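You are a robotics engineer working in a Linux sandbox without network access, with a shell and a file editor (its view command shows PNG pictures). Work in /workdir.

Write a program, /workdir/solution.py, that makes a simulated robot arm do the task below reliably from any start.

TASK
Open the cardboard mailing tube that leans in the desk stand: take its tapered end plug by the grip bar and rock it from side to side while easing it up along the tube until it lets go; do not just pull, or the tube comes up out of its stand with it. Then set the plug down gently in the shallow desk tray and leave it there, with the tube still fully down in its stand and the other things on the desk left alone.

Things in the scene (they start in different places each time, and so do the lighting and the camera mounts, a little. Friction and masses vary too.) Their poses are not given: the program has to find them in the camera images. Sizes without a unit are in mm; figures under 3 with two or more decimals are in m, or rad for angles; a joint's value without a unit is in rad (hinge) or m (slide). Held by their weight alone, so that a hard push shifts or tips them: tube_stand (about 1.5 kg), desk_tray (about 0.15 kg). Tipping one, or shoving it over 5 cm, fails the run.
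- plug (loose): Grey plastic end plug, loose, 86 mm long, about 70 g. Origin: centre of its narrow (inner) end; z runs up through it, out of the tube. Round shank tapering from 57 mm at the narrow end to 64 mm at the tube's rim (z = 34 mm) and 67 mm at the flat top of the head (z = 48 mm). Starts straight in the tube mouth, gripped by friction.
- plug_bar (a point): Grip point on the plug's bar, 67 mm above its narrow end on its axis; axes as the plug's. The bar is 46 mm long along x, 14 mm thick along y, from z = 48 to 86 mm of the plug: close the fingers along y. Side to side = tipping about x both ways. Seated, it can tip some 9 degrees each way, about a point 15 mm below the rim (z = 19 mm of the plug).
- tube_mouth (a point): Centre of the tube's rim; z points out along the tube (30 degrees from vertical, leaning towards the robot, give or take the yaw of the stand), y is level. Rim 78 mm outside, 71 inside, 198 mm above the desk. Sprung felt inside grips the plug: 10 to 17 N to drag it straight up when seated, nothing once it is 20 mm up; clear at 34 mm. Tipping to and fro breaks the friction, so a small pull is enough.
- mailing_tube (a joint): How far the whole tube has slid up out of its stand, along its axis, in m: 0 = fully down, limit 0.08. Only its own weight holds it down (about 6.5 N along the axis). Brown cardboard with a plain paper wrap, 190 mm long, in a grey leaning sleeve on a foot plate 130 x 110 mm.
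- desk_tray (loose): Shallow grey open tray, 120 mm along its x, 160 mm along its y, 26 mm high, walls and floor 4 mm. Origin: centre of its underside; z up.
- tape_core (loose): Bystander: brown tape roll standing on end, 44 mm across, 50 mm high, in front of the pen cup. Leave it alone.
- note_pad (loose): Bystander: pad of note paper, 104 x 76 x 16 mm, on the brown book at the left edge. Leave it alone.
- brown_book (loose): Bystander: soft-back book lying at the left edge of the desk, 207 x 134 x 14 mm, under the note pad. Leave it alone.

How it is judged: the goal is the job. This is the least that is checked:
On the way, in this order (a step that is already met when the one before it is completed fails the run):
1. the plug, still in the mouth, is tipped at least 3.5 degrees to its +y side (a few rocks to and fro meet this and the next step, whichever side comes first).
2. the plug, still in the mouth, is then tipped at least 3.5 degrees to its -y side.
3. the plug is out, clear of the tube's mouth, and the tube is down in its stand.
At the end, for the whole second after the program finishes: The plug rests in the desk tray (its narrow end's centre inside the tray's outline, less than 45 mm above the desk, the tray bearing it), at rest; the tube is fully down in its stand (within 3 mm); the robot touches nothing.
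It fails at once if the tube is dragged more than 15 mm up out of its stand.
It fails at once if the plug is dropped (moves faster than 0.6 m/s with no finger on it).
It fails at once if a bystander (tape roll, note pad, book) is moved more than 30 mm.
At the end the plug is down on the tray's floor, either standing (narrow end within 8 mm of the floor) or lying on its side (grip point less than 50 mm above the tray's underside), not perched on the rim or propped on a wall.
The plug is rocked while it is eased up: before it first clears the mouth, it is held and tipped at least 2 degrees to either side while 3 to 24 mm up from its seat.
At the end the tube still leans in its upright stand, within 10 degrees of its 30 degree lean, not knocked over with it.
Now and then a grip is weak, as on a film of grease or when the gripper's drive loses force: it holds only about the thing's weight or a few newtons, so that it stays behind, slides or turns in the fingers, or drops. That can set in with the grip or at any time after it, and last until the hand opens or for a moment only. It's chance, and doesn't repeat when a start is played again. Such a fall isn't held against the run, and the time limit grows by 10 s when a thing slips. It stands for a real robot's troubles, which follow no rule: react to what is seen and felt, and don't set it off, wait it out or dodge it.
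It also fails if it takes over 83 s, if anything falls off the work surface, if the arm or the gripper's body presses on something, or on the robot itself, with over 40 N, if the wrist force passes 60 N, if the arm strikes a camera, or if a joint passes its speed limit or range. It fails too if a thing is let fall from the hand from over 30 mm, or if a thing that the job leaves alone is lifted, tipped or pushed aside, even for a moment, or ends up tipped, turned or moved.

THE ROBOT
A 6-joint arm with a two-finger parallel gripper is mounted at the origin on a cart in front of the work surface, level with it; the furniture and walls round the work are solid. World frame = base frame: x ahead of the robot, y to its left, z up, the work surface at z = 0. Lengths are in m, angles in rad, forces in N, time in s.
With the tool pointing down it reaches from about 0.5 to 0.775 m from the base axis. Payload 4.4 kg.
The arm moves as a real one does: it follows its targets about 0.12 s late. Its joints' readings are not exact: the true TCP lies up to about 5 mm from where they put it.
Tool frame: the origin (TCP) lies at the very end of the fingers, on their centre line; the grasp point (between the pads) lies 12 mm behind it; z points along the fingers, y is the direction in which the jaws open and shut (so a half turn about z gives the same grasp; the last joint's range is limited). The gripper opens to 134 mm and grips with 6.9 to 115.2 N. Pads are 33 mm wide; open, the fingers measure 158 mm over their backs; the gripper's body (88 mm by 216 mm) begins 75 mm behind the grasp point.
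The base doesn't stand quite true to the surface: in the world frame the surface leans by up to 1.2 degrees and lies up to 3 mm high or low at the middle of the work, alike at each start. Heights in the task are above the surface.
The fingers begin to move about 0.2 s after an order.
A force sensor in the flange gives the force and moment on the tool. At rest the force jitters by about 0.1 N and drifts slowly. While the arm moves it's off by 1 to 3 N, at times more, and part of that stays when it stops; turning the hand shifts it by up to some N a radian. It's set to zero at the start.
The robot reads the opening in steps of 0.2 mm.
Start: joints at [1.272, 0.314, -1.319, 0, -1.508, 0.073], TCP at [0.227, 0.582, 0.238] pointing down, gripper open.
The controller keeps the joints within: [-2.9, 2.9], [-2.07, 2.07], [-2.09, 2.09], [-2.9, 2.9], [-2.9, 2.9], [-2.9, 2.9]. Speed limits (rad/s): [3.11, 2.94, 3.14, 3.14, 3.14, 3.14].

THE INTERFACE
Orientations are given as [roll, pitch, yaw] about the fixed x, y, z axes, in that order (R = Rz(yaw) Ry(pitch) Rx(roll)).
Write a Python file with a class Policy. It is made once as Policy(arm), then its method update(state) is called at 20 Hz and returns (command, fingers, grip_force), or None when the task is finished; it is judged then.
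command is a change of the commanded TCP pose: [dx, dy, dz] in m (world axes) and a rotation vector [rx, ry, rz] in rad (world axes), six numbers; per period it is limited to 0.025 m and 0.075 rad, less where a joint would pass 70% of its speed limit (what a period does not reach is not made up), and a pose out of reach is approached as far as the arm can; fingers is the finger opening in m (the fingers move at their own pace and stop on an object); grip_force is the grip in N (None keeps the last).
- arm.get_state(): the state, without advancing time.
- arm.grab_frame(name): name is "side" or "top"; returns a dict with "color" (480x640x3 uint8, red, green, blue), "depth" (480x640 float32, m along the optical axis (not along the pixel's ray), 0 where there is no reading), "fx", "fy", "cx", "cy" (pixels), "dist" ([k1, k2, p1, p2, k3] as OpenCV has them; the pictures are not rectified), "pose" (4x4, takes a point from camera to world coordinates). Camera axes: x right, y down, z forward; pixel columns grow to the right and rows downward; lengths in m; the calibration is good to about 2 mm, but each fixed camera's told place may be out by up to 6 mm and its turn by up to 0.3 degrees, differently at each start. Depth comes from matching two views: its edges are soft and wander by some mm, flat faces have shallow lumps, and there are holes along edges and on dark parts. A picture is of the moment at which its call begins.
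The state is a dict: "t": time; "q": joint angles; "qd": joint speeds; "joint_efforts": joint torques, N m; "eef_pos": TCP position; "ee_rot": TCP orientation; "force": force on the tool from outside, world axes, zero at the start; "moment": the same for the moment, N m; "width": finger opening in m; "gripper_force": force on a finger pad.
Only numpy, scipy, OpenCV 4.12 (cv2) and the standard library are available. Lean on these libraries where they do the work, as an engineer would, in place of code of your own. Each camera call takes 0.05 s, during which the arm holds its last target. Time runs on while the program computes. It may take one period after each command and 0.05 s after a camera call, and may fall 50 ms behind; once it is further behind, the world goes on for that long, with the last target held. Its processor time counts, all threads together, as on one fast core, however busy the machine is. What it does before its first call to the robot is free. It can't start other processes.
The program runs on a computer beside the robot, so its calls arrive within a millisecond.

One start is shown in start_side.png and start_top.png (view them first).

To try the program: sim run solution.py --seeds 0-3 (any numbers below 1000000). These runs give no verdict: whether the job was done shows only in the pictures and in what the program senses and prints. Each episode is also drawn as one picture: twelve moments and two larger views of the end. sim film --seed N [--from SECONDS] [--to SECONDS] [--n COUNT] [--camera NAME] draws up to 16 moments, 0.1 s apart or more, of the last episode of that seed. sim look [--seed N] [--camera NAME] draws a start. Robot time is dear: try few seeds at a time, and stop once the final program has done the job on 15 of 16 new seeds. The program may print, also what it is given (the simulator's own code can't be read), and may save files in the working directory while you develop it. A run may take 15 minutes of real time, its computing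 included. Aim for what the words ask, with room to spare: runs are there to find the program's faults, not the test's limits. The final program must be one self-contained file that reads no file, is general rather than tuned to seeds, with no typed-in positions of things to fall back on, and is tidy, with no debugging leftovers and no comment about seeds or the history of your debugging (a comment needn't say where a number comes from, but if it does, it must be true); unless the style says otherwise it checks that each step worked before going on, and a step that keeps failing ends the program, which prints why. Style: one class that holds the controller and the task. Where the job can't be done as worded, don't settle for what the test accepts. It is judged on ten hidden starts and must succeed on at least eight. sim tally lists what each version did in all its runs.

View /workdir/start_side.png

View /workdir/start_top.png

```bash
cd /workdir; ls -la; sim --help; sim run --help; sim film --help; sim look --help; nproc; python3 -c "import matplotlib; print('mpl')"
```

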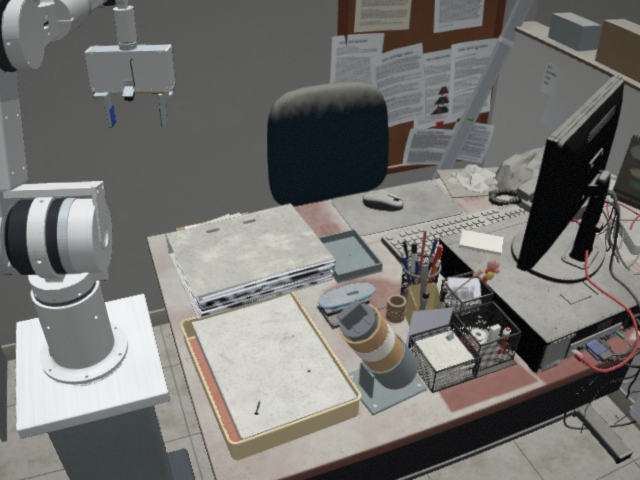

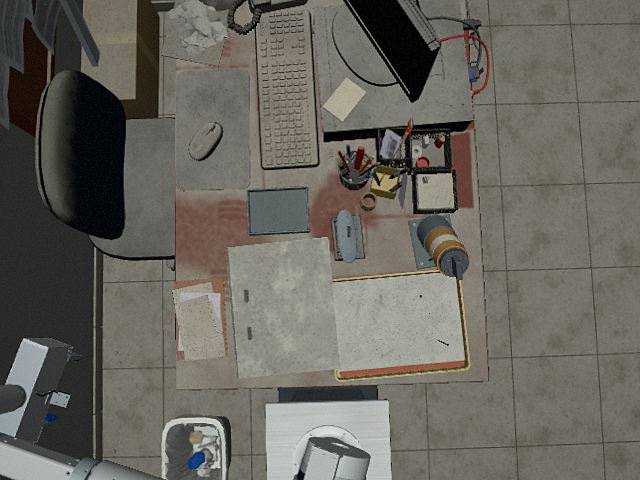

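```text
total 1008
drwxr-xr-x  3 agent agent   4096 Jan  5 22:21 .
drwxr-xr-x 23 root  root    4096 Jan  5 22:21 ..
drwxr-xr-x  2 agent agent   4096 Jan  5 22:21 pics
-rw-r--r--  1 agent agent 463050 Jan  1  1970 start_side.png
-rw-r--r--  1 agent agent 551875 Jan  1  1970 start_top.png
usage: sim [-h] {run,look,film,tally} ...

positional arguments:
  {run,look,film,tally}

options:
  -h, --help            show this help message and exit
usage: sim run [-h] [--seeds SEEDS] [--film] program

positional arguments:
  program

options:
  -h, --help     show this help message and exit
  --seeds SEEDS
  --film
usage: sim film [-h] [--seed SEED] [--from START] [--to STOP] [--n N]
                [--camera CAMERA]

options:
  -h, --help       show this help message and exit
  --seed SEED
  --from START
  --to STOP
  --n N
  --camera CAMERA
usage: sim look [-h] [--seed SEED] [--camera CAMERA]

options:
  -h, --help       show this help message and exit
  --seed SEED
  --camera CAMERA
4
Traceback (most recent call last):
  File "<string>", line 1, in <module>
    import matplotlib; print('mpl')
    ^^^^^^^^^^^^^^^^^
ModuleNotFoundError: No module named 'matplotlib'
```

```bash
cd /workdir; mkdir -p data; cat > cap.py <<'E'
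import numpy as np, pickle, time, os
class Policy:
    def __init__(s, arm):
        s.arm=arm
    def update(s, st):
        fr={n:[s.arm.grab_frame(n) for _ in range(4)] for n in ("top","side")}
        k=len(os.listdir('/workdir/data'))
        name='/workdir/data/%d.pkl'%(time.time_ns())
        pickle.dump(fr,open(name,'wb'))
        print(name, st)
        for n in fr: print({k:v for k,v in fr[n][0].items() if k not in('color','depth')})
        return None
E
sim run cap.py --seeds 0-7 | cut -c1-900; ls data pics
```

```text
seed 0: ran (1.7 s)
  peaks (forces smoothed over 0.04 s; joint_speed as a share of its limit): {'wrist_N': 0.03, 'joint_speed': 0.0}
  printed:
    /workdir/data/1799187960965982335.pkl {'t': 0.0, 'q': array([ 1.27158616e+00,  3.14734521e-01, -1.31969512e+00,  1.17921078e-04,
           -1.50799104e+00,  7.25636354e-02]), 'qd': array([ 3.95645400e-04, -8.70039740e-05, -2.34842417e-04, -3.67120211e-04,
            1.80943393e-04, -8.54908338e-05]), 'joint_efforts': array([ 3.11724582e-02, -4.10088429e+01,  2.91470208e+01, -1.15183830e+00,
           -1.13115122e-01,  2.33930341e-02]), 'eef_pos': array([0.22698682, 0.58217275, 0.23799081]), 'ee_rot': array([-3.14153531e+00,  8.34381524e-04,  1.19901510e+00]), 'force': array([0., 0., 0.]), 'moment': array([-3.68451068e-05, -5.18422424e-04,  3.13599116e-04]), 'gripper_force': 0.0, 'width': 0.13351}
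    {'fx': 615.5868440726415, 'fy': 615.5868440726415, 'cx': 320.90025873502924, 'cy': 247.6881793662508, 'dist': array([-0.05880572,  0.        ,  0.        ,  0.        ,  0.        ]), 'pose': array([[ 2.67175957e-03, -9.94560205e-01,  1.04129059e-01,
             3.89030245e-01],
           [-9.99918550e-01, -1.35746745e-03,  1.26905866e-02,
            -3.17815871e-03],
           [-1.24802006e-02, -1.04154484e-01, -9.94482824e-01,
             1.59935572e+00],
           [ 0.00000000e+00,  0.00000000e+00,  0.00000000e+00,
             1.00000000e+00]])}
    {'fx': 603.7888508255568, 'fy': 603.7888508255568, 'cx': 323.20170282388, 'cy': 239.267992522393, 'dist': array([-0.16045204,  0.        ,  0.        ,  0.        ,  0.        ]), 'pose': array([[ 0.92520854, -0.2346033 ,  0.29824561,  0.13221538],
           [-0.37870909, -0.5214964 ,  0.76460508, -1.01215704],
           [-0.02384486, -0.82036747, -0.57133933,  0.89604195],
           [ 0.        ,  0.        ,  0.        ,  1.        ]])}
seed 1: ran (1.7 s)
  peaks (forces smoothed over 0.04 s; joint_speed as a share of its limit): {'wrist_N': 0.03, 'joint_speed': 0.0}
  printed:
    /workdir/data/1799187960925402479.pkl {'t': 0.0, 'q': array([ 1.27160312e+00,  3.14750058e-01, -1.31971876e+00,  1.01046317e-04,
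           -1.50798625e+00,  7.26084767e-02]), 'qd': array([-4.47147102e-05,  2.23419192e-04, -1.40921197e-04, -1.28593940e-04,
            1.40632812e-03,  4.70142499e-04]), 'joint_efforts': array([  0.04385939, -41.08556073,  29.17597674,  -1.14314992,
            -0.04846534,   0.05447255]), 'eef_pos': array([0.22698032, 0.58216675, 0.23796993]), 'ee_rot': array([-3.14155464e+00,  8.67461494e-04,  1.19898827e+00]), 'force': array([0., 0., 0.]), 'moment': array([0.00600881, 0.00400564, 0.00226419]), 'gripper_force': 0.0, 'width': 0.13351}
    {'fx': 615.5868440726415, 'fy': 615.5868440726415, 'cx': 320.90025873502924, 'cy': 247.6881793662508, 'dist': array([-0.05880572,  0.        ,  0.        ,  0.        ,  0.        ]), 'pose': array([[-0.01925681, -0.99644505,  0.08201484,  0.38881264],
           [-0.99976314,  0.02002295,  0.00852923, -0.01380434],
           [-0.01014109, -0.08183116, -0.99659461,  1.59472108],
           [ 0.        ,  0.        ,  0.        ,  1.        ]])}
    {'fx': 603.7888508255568, 'fy': 603.7888508255568, 'cx': 323.20170282388, 'cy': 239.267992522393, 'dist': array([-0.16045204,  0.        ,  0.        ,  0.        ,  0.        ]), 'pose': array([[ 0.93155502, -0.2268205 ,  0.284179  ,  0.14976623],
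           [-0.36338268, -0.55373036,  0.74922341, -1.00749392],
           [-0.01258068, -0.80120856, -0.59825294,  0.9193365 ],
           [ 0.        ,  0.        ,  0.        ,  1.        ]])}
seed 2: ran (1.7 s)
  peaks (forces smoothed over 0.04 s; joint_speed as a share of its limit): {'wrist_N': 0.03, 'joint_speed': 0.0}
  printed:
    /workdir/data/1799187961485710102.pkl {'t': 0.0, 'q': array([ 1.27162594e+00,  3.14750638e-01, -1.31970786e+00,  1.16340173e-04,
           -1.50800469e+00,  7.26220775e-02]), 'qd': array([-0.00012413, -0.00017416,  0.00080781,  0.00012767,  0.00109777,
           -0.00055373]), 'joint_efforts': array([ 3.13826305e-02, -4.11371313e+01,  2.91447344e+01, -1.15300461e+00,
           -1.07806508e-01, -4.21516831e-02]), 'eef_pos': array([0.226961  , 0.58217121, 0.23797433]), 'ee_rot': array([-3.14154002e+00,  8.76669354e-04,  1.19899653e+00]), 'force': array([0., 0., 0.]), 'moment': array([-9.22420614e-05,  8.72948914e-04,  6.58285060e-04]), 'gripper_force': 0.0, 'width': 0.13351}
    {'fx': 615.5868440726415, 'fy': 615.5868440726415, 'cx': 320.90025873502924, 'cy': 247.6881793662508, 'dist': array([-0.05880572,  0.        ,  0.        ,  0.        ,  0.        ]), 'pose': array([[-0.02930978, -0.99440346,  0.10150215,  0.37504559],
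           [-0.99937265,  0.03117215,  0.01681054, -0.02173588],
           [-0.0198805 , -0.10094576, -0.99469328,  1.62346226],
           [ 0.        ,  0.        ,  0.        ,  1.        ]])}
    {'fx': 603.7888508255568, 'fy': 603.7888508255568, 'cx': 323.20170282388, 'cy': 239.267992522393, 'dist': array([-0.16045204,  0.        ,  0.        ,  0.        ,  0.        ]), 'pose': array([[ 0.93108254, -0.22004628,  0.2909724 ,  0.15485199],
           [-0.36433997, -0.52047741,  0.77224326, -1.0124767 ],
           [-0.0184847 , -0.82503509, -0.56477908,  0.91435955],
           [ 0.        ,  0.        ,  0.        ,  1.        ]])}
seed 3: ran (1.7 s)
  peaks (forces smoothed over 0.04 s; joint_speed as a share of its limit): {'wrist_N': 0.03, 'joint_speed': 0.0}
  printed:
    /workdir/data/1799187960822155075.pkl {'t': 0.0, 'q': array([ 1.27160949e+00,  3.14747588e-01, -1.31972479e+00,  1.14413595e-04,
           -1.50796343e+00,  7.25995440e-02]), 'qd': array([-0.000229  ,  0.00042933,  0.00047255,  0.00025443,  0.00058612,
           -0.00040419]), 'joint_efforts': array([-1.75837640e-02, -4.12237750e+01,  2.91315541e+01, -1.08736821e+00,
           -8.01988192e-02, -8.39873746e-03]), 'eef_pos': array([0.22697374, 0.58217536, 0.23796765]), 'ee_rot': array([-3.14153993e+00,  8.49221761e-04,  1.19900274e+00]), 'force': array([0., 0., 0.]), 'moment': array([-0.0047304 ,  0.00074091,  0.00360611]), 'gripper_force': 0.0, 'width': 0.13351}
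    {'fx': 615.5868440726415, 'fy': 615.5868440726415, 'cx': 320.90025873502924, 'cy': 247.6881793662508, 'dist': array([-0.05880572,  0.        ,  0.        ,  0.        ,  0.        ]), 'pose': array([[-0.01246365, -0.99597075,  0.08880835,  0.39030277],
           [-0.99977411,  0.01394172,  0.01604256, -0.02209029],
           [-0.01721607, -0.08858834, -0.99591953,  1.61839429],
           [ 0.        ,  0.        ,  0.        ,  1.        ]])}
    {'fx': 603.7888508255568, 'fy': 603.7888508255568, 'cx': 323.20170282388, 'cy': 239.267992522393, 'dist': array([-0.16045204,  0.        ,  0.        ,  0.        ,  0.        ]), 'pose': array([[ 0.93477203, -0.18860094,  0.30104972,  0.13180912],
           [-0.35461213, -0.54606838,  0.75898588, -1.01488629],
           [ 0.02124829, -0.81623465, -0.57732963,  0.9109905 ],
           [ 0.        ,  0.        ,  0.        ,  1.        ]])}
seed 4: ran (1.7 s)
  peaks (forces smoothed over 0.04 s; joint_speed as a share of its limit): {'wrist_N': 0.03, 'joint_speed': 0.0}
  printed:
    /workdir/data/1799187969606923805.pkl {'t': 0.0, 'q': array([ 1.27160711e+00,  3.14750772e-01, -1.31971265e+00,  1.28007059e-04,
           -1.50798271e+00,  7.25983884e-02]), 'qd': array([ 7.61239130e-06,  2.61957704e-04,  2.21734352e-04, -3.86336970e-04,
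            4.18002788e-04,  6.59856754e-05]), 'joint_efforts': array([ 2.11796431e-02, -4.11825245e+01,  2.91312921e+01, -1.12980390e+00,
           -1.60127897e-01, -3.20238706e-02]), 'eef_pos': array([0.2269697 , 0.58217396, 0.23797116]), 'ee_rot': array([-3.14152715e+00,  8.60497634e-04,  1.19900066e+00]), 'force': array([0., 0., 0.]), 'moment': array([ 0.00083914, -0.00156946,  0.00734433]), 'gripper_force': 0.0, 'width': 0.13351}
    {'fx': 615.5868440726415, 'fy': 615.5868440726415, 'cx': 320.90025873502924, 'cy': 247.6881793662508, 'dist': array([-0.05880572,  0.        ,  0.        ,  0.        ,  0.        ]), 'pose': array([[-0.03231344, -0.99374056,  0.10693705,  0.39070169],
           [-0.99941957,  0.03328086,  0.00727395, -0.01455732],
           [-0.01078738, -0.10663993, -0.99423919,  1.59123917],
           [ 0.        ,  0.        ,  0.        ,  1.        ]])}
    {'fx': 603.7888508255568, 'fy': 603.7888508255568, 'cx': 323.20170282388, 'cy': 239.267992522393, 'dist': array([-0.16045204,  0.        ,  0.        ,  0.        ,  0.        ]), 'pose': array([[ 0.93077675, -0.20210208,  0.30464636,  0.13973001],
           [-0.36533279, -0.54532358,  0.75442306, -1.00622841],
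           [ 0.01366037, -0.81349674, -0.58140902,  0.92046254],
           [ 0.        ,  0.        ,  0.        ,  1.        ]])}
seed 5: ran (1.7 s)
  peaks (forces smoothed over 0.04 s; joint_speed as a share of its limit): {'wrist_N': 0.03, 'joint_speed': 0.0}
  printed:
    /workdir/data/1799187969437348446.pkl {'t': 0.0, 'q': array([ 1.27161077e+00,  3.14732796e-01, -1.31971706e+00,  8.85607207e-05,
           -1.50797949e+00,  7.25770868e-02]), 'qd': array([ 2.50246206e-04,  7.83225756e-04,  9.24068384e-05, -6.70454281e-04,
            9.08177138e-04, -9.55031689e-05]), 'joint_efforts': array([ 2.69665900e-02, -4.12897512e+01,  2.90726930e+01, -1.10283864e+00,
           -1.75830229e-01,  2.72286906e-02]), 'eef_pos': array([0.2269814 , 0.5821711 , 0.23798223]), 'ee_rot': array([-3.14156518e+00,  8.40897349e-04,  1.19902810e+00]), 'force': array([0., 0., 0.]), 'moment': array([-0.00706811, -0.00248593, -0.00060301]), 'gripper_force': 0.0, 'width': 0.13351}
    {'fx': 615.5868440726415, 'fy': 615.5868440726415, 'cx': 320.90025873502924, 'cy': 247.6881793662508, 'dist': array([-0.05880572,  0.        ,  0.        ,  0.        ,  0.        ]), 'pose': array([[-0.02023183, -0.99341855,  0.11273977,  0.36404744],
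           [-0.9997143 ,  0.02153666,  0.01036783, -0.01543499],
           [-0.01272763, -0.1124978 , -0.99357046,  1.62259316],
           [ 0.        ,  0.        ,  0.        ,  1.        ]])}
    {'fx': 603.7888508255568, 'fy': 603.7888508255568, 'cx': 323.20170282388, 'cy': 239.267992522393, 'dist': array([-0.16045204,  0.        ,  0.        ,  0.        ,  0.        ]), 'pose': array([[ 0.93914715, -0.21168843,  0.27053768,  0.16174749],
           [-0.34286008, -0.52902607,  0.77625922, -1.01664582],
           [-0.02120361, -0.82177821, -0.56941284,  0.90409708],
           [ 0.        ,  0.        ,  0.        ,  1.        ]])}
seed 6: ran (1.7 s)
  peaks (forces smoothed over 0.04 s; joint_speed as a share of its limit): {'wrist_N': 0.03, 'joint_speed': 0.0}
  printed:
    /workdir/data/1799187969425087776.pkl {'t': 0.0, 'q': array([ 1.27158464e+00,  3.14730011e-01, -1.31971767e+00,  1.07140650e-04,
           -1.50801033e+00,  7.26191513e-02]), 'qd': array([-0.00026704,  0.00066019,  0.00044978, -0.00043662,  0.00050791,
            0.00011349]), 'joint_efforts': array([ 2.98725973e-03, -4.11886995e+01,  2.91408635e+01, -1.07497774e+00,
           -5.18154576e-02,  2.61520705e-02]), 'eef_pos': array([0.22698683, 0.5821563 , 0.23798266]), 'ee_rot': array([-3.14154880e+00,  8.70831407e-04,  1.19895874e+00]), 'force': array([0., 0., 0.]), 'moment': array([ 0.00087423, -0.00473009,  0.00326157]), 'gripper_force': 0.0, 'width': 0.13351}
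    {'fx': 615.5868440726415, 'fy': 615.5868440726415, 'cx': 320.90025873502924, 'cy': 247.6881793662508, 'dist': array([-0.05880572,  0.        ,  0.        ,  0.        ,  0.        ]), 'pose': array([[ 0.02476866, -0.9947918 ,  0.09887254,  0.37194067],
           [-0.9995705 , -0.02309462,  0.01804022, -0.03332202],
           [-0.01566284, -0.0992769 , -0.99493657,  1.61956546],
           [ 0.        ,  0.        ,  0.        ,  1.        ]])}
    {'fx': 603.7888508255568, 'fy': 603.7888508255568, 'cx': 323.20170282388, 'cy': 239.267992522393, 'dist': array([-0.16045204,  0.        ,  0.        ,  0.        ,  0.        ]), 'pose': array([[ 0.93402669, -0.20366495,  0.29345311,  0.13481584],
           [-0.35719871, -0.53667261,  0.7644551 , -1.01834333],
           [ 0.00179554, -0.81884254, -0.5740154 ,  0.92135854],
           [ 0.        ,  0.        ,  0.        ,  1.        ]])}
seed 7: ran (1.7 s)
  peaks (forces smoothed over 0.04 s; joint_speed as a share of its limit): {'wrist_N': 0.03, 'joint_speed': 0.0}
  printed:
    /workdir/data/1799187970704501939.pkl {'t': 0.0, 'q': array([ 1.27159085e+00,  3.14751350e-01, -1.31972128e+00,  8.20503897e-05,
           -1.50798258e+00,  7.25825767e-02]), 'qd': array([-1.76722915e-04,  1.35219437e-04,  4.36508994e-04, -4.47422688e-05,
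            1.23994196e-03, -4.53584070e-04]), 'joint_efforts': array([ 1.96605071e-02, -4.11227379e+01,  2.90934437e+01, -1.01918333e+00,
           -1.52635056e-01, -8.13705159e-02]), 'eef_pos': array([0.22699414, 0.58216225, 0.23796885]), 'ee_rot': array([-3.14157354e+00,  8.66220561e-04,  1.19900310e+00]), 'force': array([0., 0., 0.]), 'moment': array([ 0.00557406, -0.00194288, -0.00514655]), 'gripper_force': 0.0, 'width': 0.13351}
    {'fx': 615.5868440726415, 'fy': 615.5868440726415, 'cx': 320.90025873502924, 'cy': 247.6881793662508, 'dist': array([-0.05880572,  0.        ,  0.        ,  0.        ,  0.        ]), 'pose': array([[-0.01457514, -0.99609795,  0.08704279,  0.38954125],
           [-0.99983452,  0.0135712 , -0.01211453, -0.00351511],
           [ 0.01088599, -0.08720496, -0.99613091,  1.59046498],
           [ 0.        ,  0.        ,  0.        ,  1.        ]])}
    {'fx': 603.7888508255568, 'fy': 603.7888508255568, 'cx': 323.20170282388, 'cy': 239.267992522393, 'dist': array([-0.16045204,  0.        ,  0.        ,  0.        ,  0.        ]), 'pose': array([[ 0.93820876, -0.18210833,  0.29428028,  0.13361089],
           [-0.34580571, -0.52654175,  0.77664161, -1.03134898],
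           [ 0.01351794, -0.83041576, -0.55698018,  0.88932296],
           [ 0.        ,  0.        ,  0.        ,  1.        ]])}
8 run
data:
1799187960822155075.pkl
1799187960925402479.pkl
1799187960965982335.pkl
1799187961485710102.pkl
1799187969425087776.pkl
1799187969437348446.pkl
1799187969606923805.pkl
1799187970704501939.pkl

pics:
```

```bash
cd /workdir/data; mv *965982335.pkl s0.pkl; mv *925402479.pkl s1.pkl; mv *485710102.pkl s2.pkl; mv *822155075.pkl s3.pkl; mv *606923805.pkl s4.pkl; mv *437348446.pkl s5.pkl; mv *425087776.pkl s6.pkl; mv *704501939.pkl s7.pkl; cd ..
cat > v.py <<'E'
import numpy as np, cv2, pickle
def cloud(f,d=None):
    d=f['depth'] if d is None else d
    K=np.array([[f['fx'],0,f['cx']],[0,f['fy'],f['cy']],[0,0,1]])
    u,v=np.meshgrid(np.arange(640.),np.arange(480.))
    n=cv2.undistortPoints(np.stack([u,v],-1).reshape(-1,1,2),K,f['dist']).reshape(480,640,2)
    P=np.dstack([n*d[...,None],d])@f['pose'][:3,:3].T+f['pose'][:3,3]
    P[d==0]=np.nan
    return P
if __name__=='__main__':
  for cam,(x0,x1,y0,y1) in (('top',(210,500,150,320)),('side',(270,480,210,430))):
    rows=[]
    for s in range(8):
        f=pickle.load(open(f'data/s{s}.pkl','rb'))[cam][0]
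        P=cloud(f)
        h=cv2.applyColorMap(np.clip(np.nan_to_num(np.sqrt((P[...,2]+.015)/.28))*255,0,255).astype('u1'),cv2.COLORMAP_TURBO)
        rows.append(np.hstack([f['color'][y0:y1,x0:x1,::-1],h[y0:y1,x0:x1]]))
    im=np.vstack([np.hstack(rows[i:i+2]) for i in range(0,8,2)])
    cv2.imwrite(f'pics/{cam}.png',cv2.resize(im,None,fx=1.7,fy=1.7,interpolation=cv2.INTER_CUBIC))
E
python3 v.py 2>/dev/null
```

View /workdir/pics/top.png

View /workdir/pics/side.png

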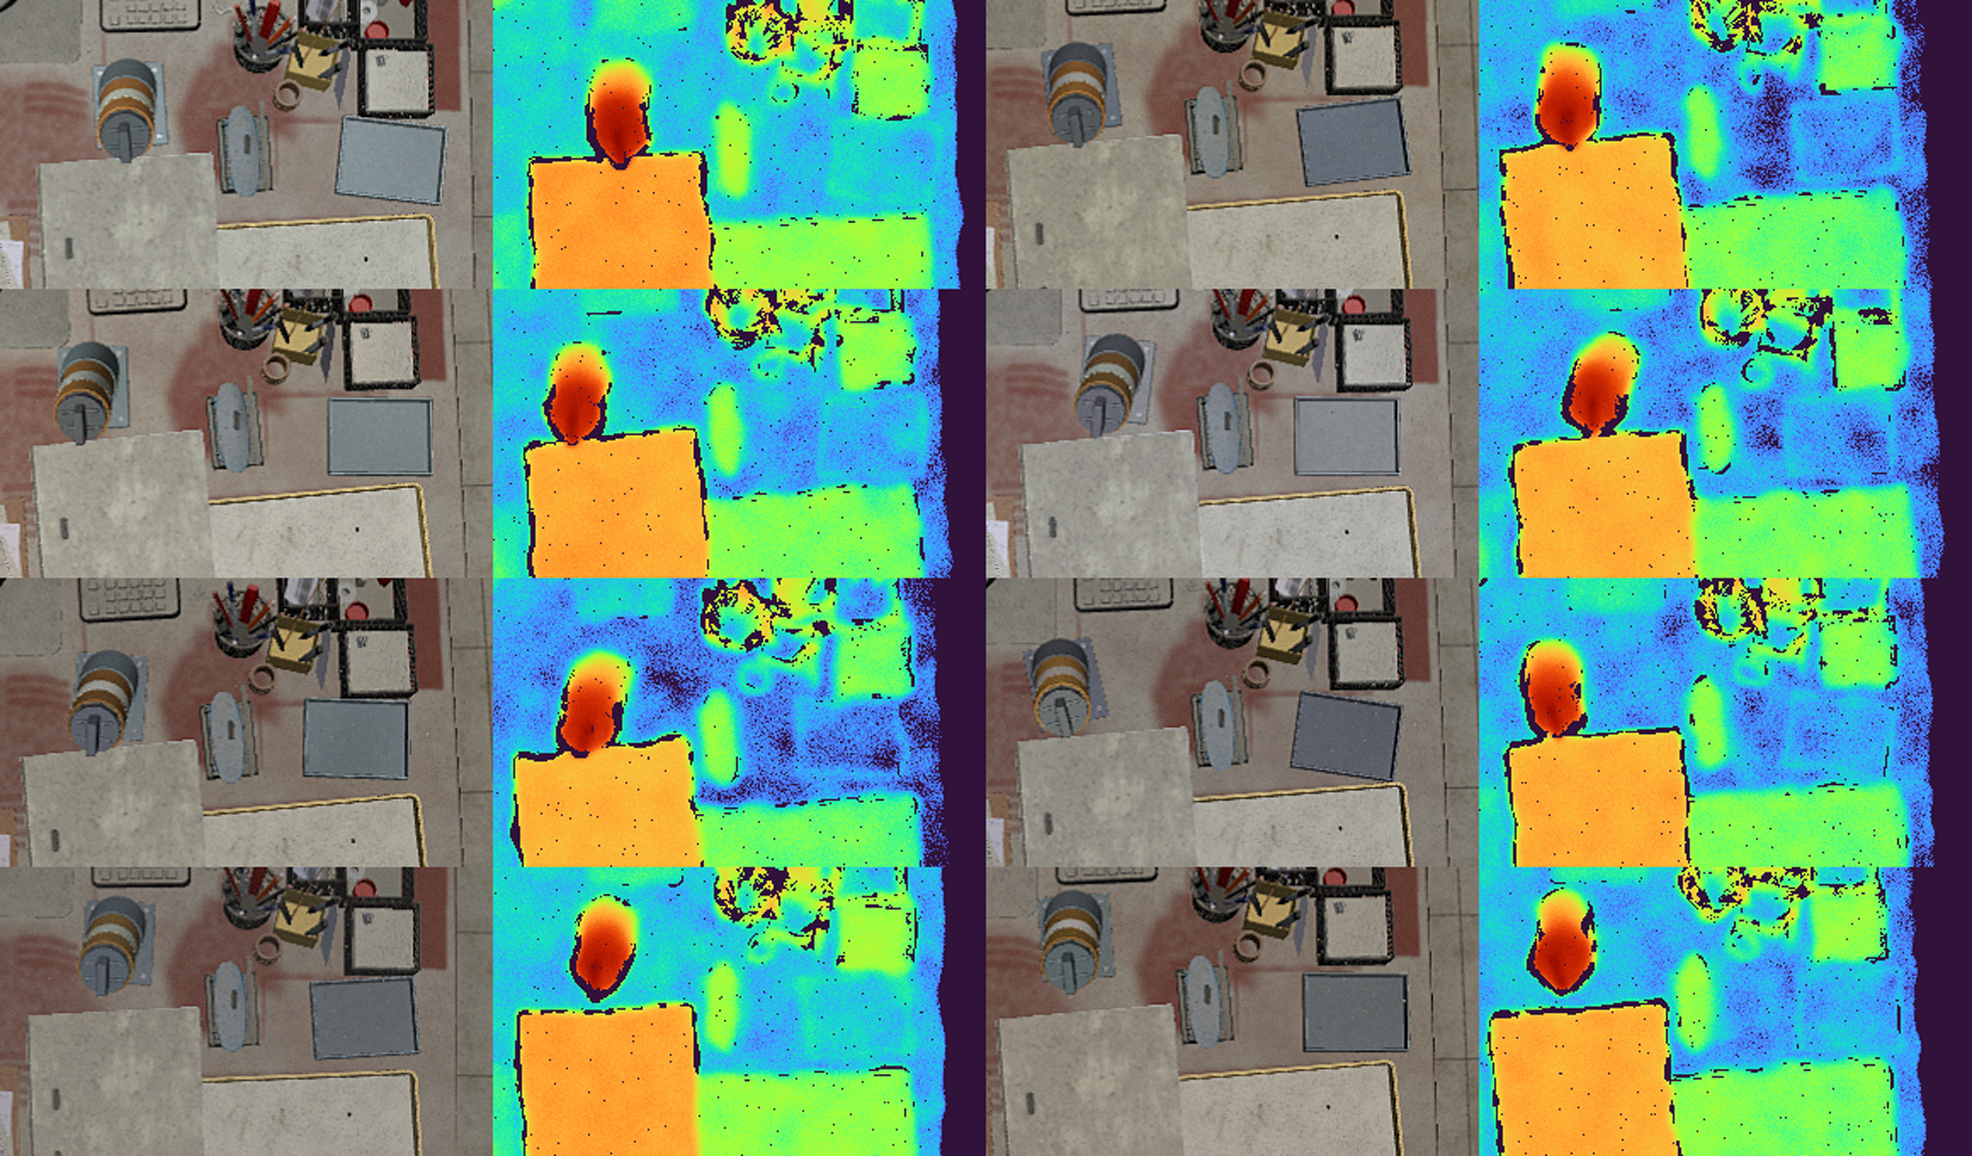

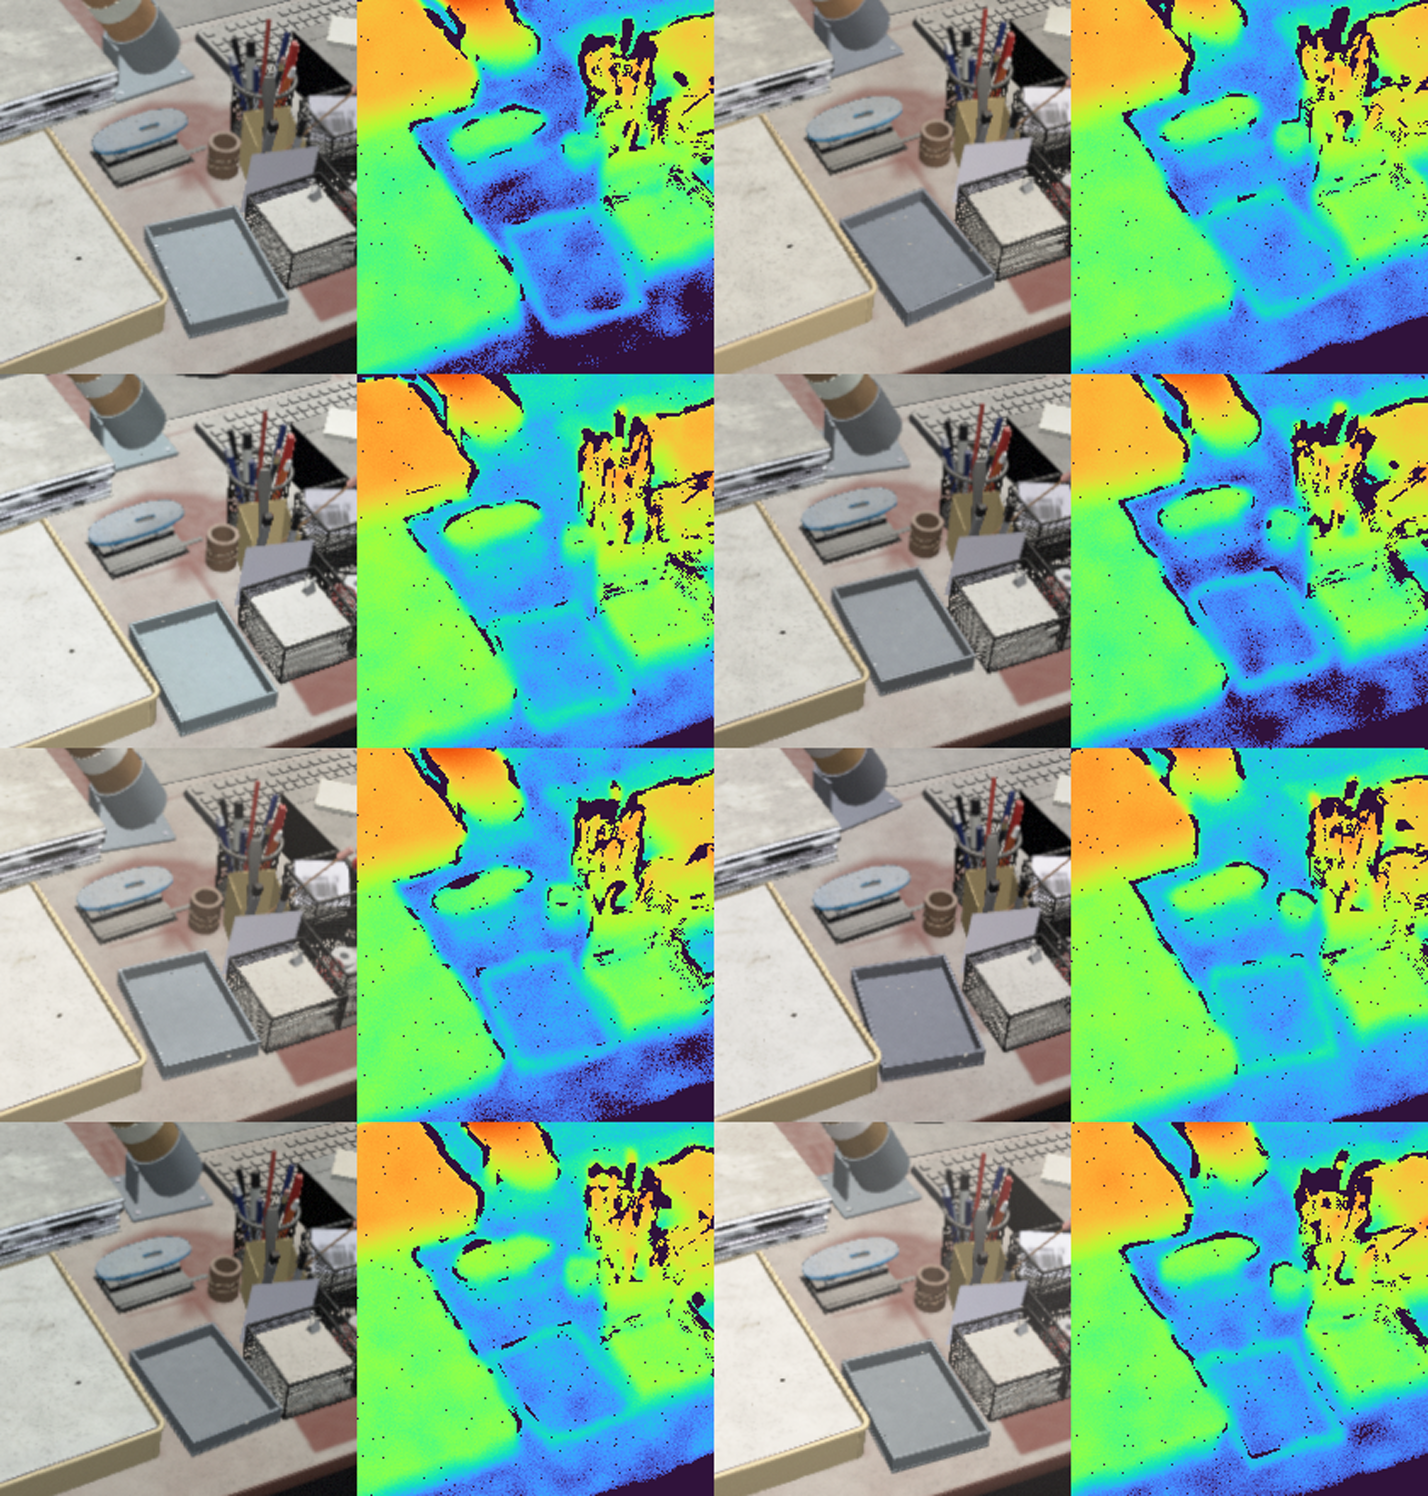

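```bash
cd /workdir; time sim look --seed 8 --camera top; for s in $(seq 9 31); do sim look --seed $s --camera top >/dev/null; done; ls pics
cat > v2.py <<'E'
from v import *
rows=[]
for cam,(x0,x1,y0,y1) in (('top',(225,325,165,265)),('side',(290,390,160,260))):
    ims=[]
    for s in range(8):
        fs=pickle.load(open(f'data/s{s}.pkl','rb'))[cam]
        c=np.mean([f['color'] for f in fs],0).astype('u1')
        ims.append(cv2.resize(c[y0:y1,x0:x1,::-1],None,fx=4.5,fy=4.5,interpolation=cv2.INTER_CUBIC))
        D=np.array([f['depth'] for f in fs]); ok=(D>0).all(0); print(cam,np.median(D.std(0)[ok]), np.median(np.std([f['color'] for f in fs],0)), np.median(np.abs(cv2.blur(np.where(ok,D[0]-D[3],0),(9,9)))))
    rows+= [np.hstack(ims[:4]),np.hstack(ims[4:])]
cv2.imwrite('pics/z.png',np.vstack(rows))
E
python3 v2.py
```

View /workdir/pics/z.png

```text
picture: /workdir/pics/look_1.png
look_1.png
look_10.png
look_11.png
look_12.png
look_13.png
look_14.png
look_15.png
look_16.png
look_17.png
look_18.png
look_19.png
look_2.png
look_20.png
look_21.png
look_22.png
look_23.png
look_24.png
look_3.png
look_4.png
look_5.png
look_6.png
look_7.png
look_8.png
look_9.png
side.png
top.png
top 0.004506142 2.0463381929681126 0.002480292
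top 0.004594008 2.0615528128088303 0.0024194615
top 0.0046714805 2.0615528128088303 0.0024226138
top 0.0046416586 2.0615528128088303 0.0023288652
top 0.0045452816 2.1213203435596424 0.0023437412
top 0.004664282 2.0615528128088303 0.0022993395
top 0.0045905625 2.1213203435596424 0.0023168442
top 0.004515929 2.1213203435596424 0.0022892267
side 0.0035651224 0.82915619758885 0.0020161197
side 0.0035331193 0.82915619758885 0.002105225
side 0.003593837 0.7071067811865476 0.0021334086
side 0.0035477702 0.82915619758885 0.001992261
side 0.0035558324 0.7071067811865476 0.0021543775
side 0.0034671158 0.82915619758885 0.001897377
side 0.0036168387 0.82915619758885 0.0020857835
side 0.0035518503 0.7071067811865476 0.0020929007

real	0m2.649s
user	0m0.024s
sys	0m0.010s
```

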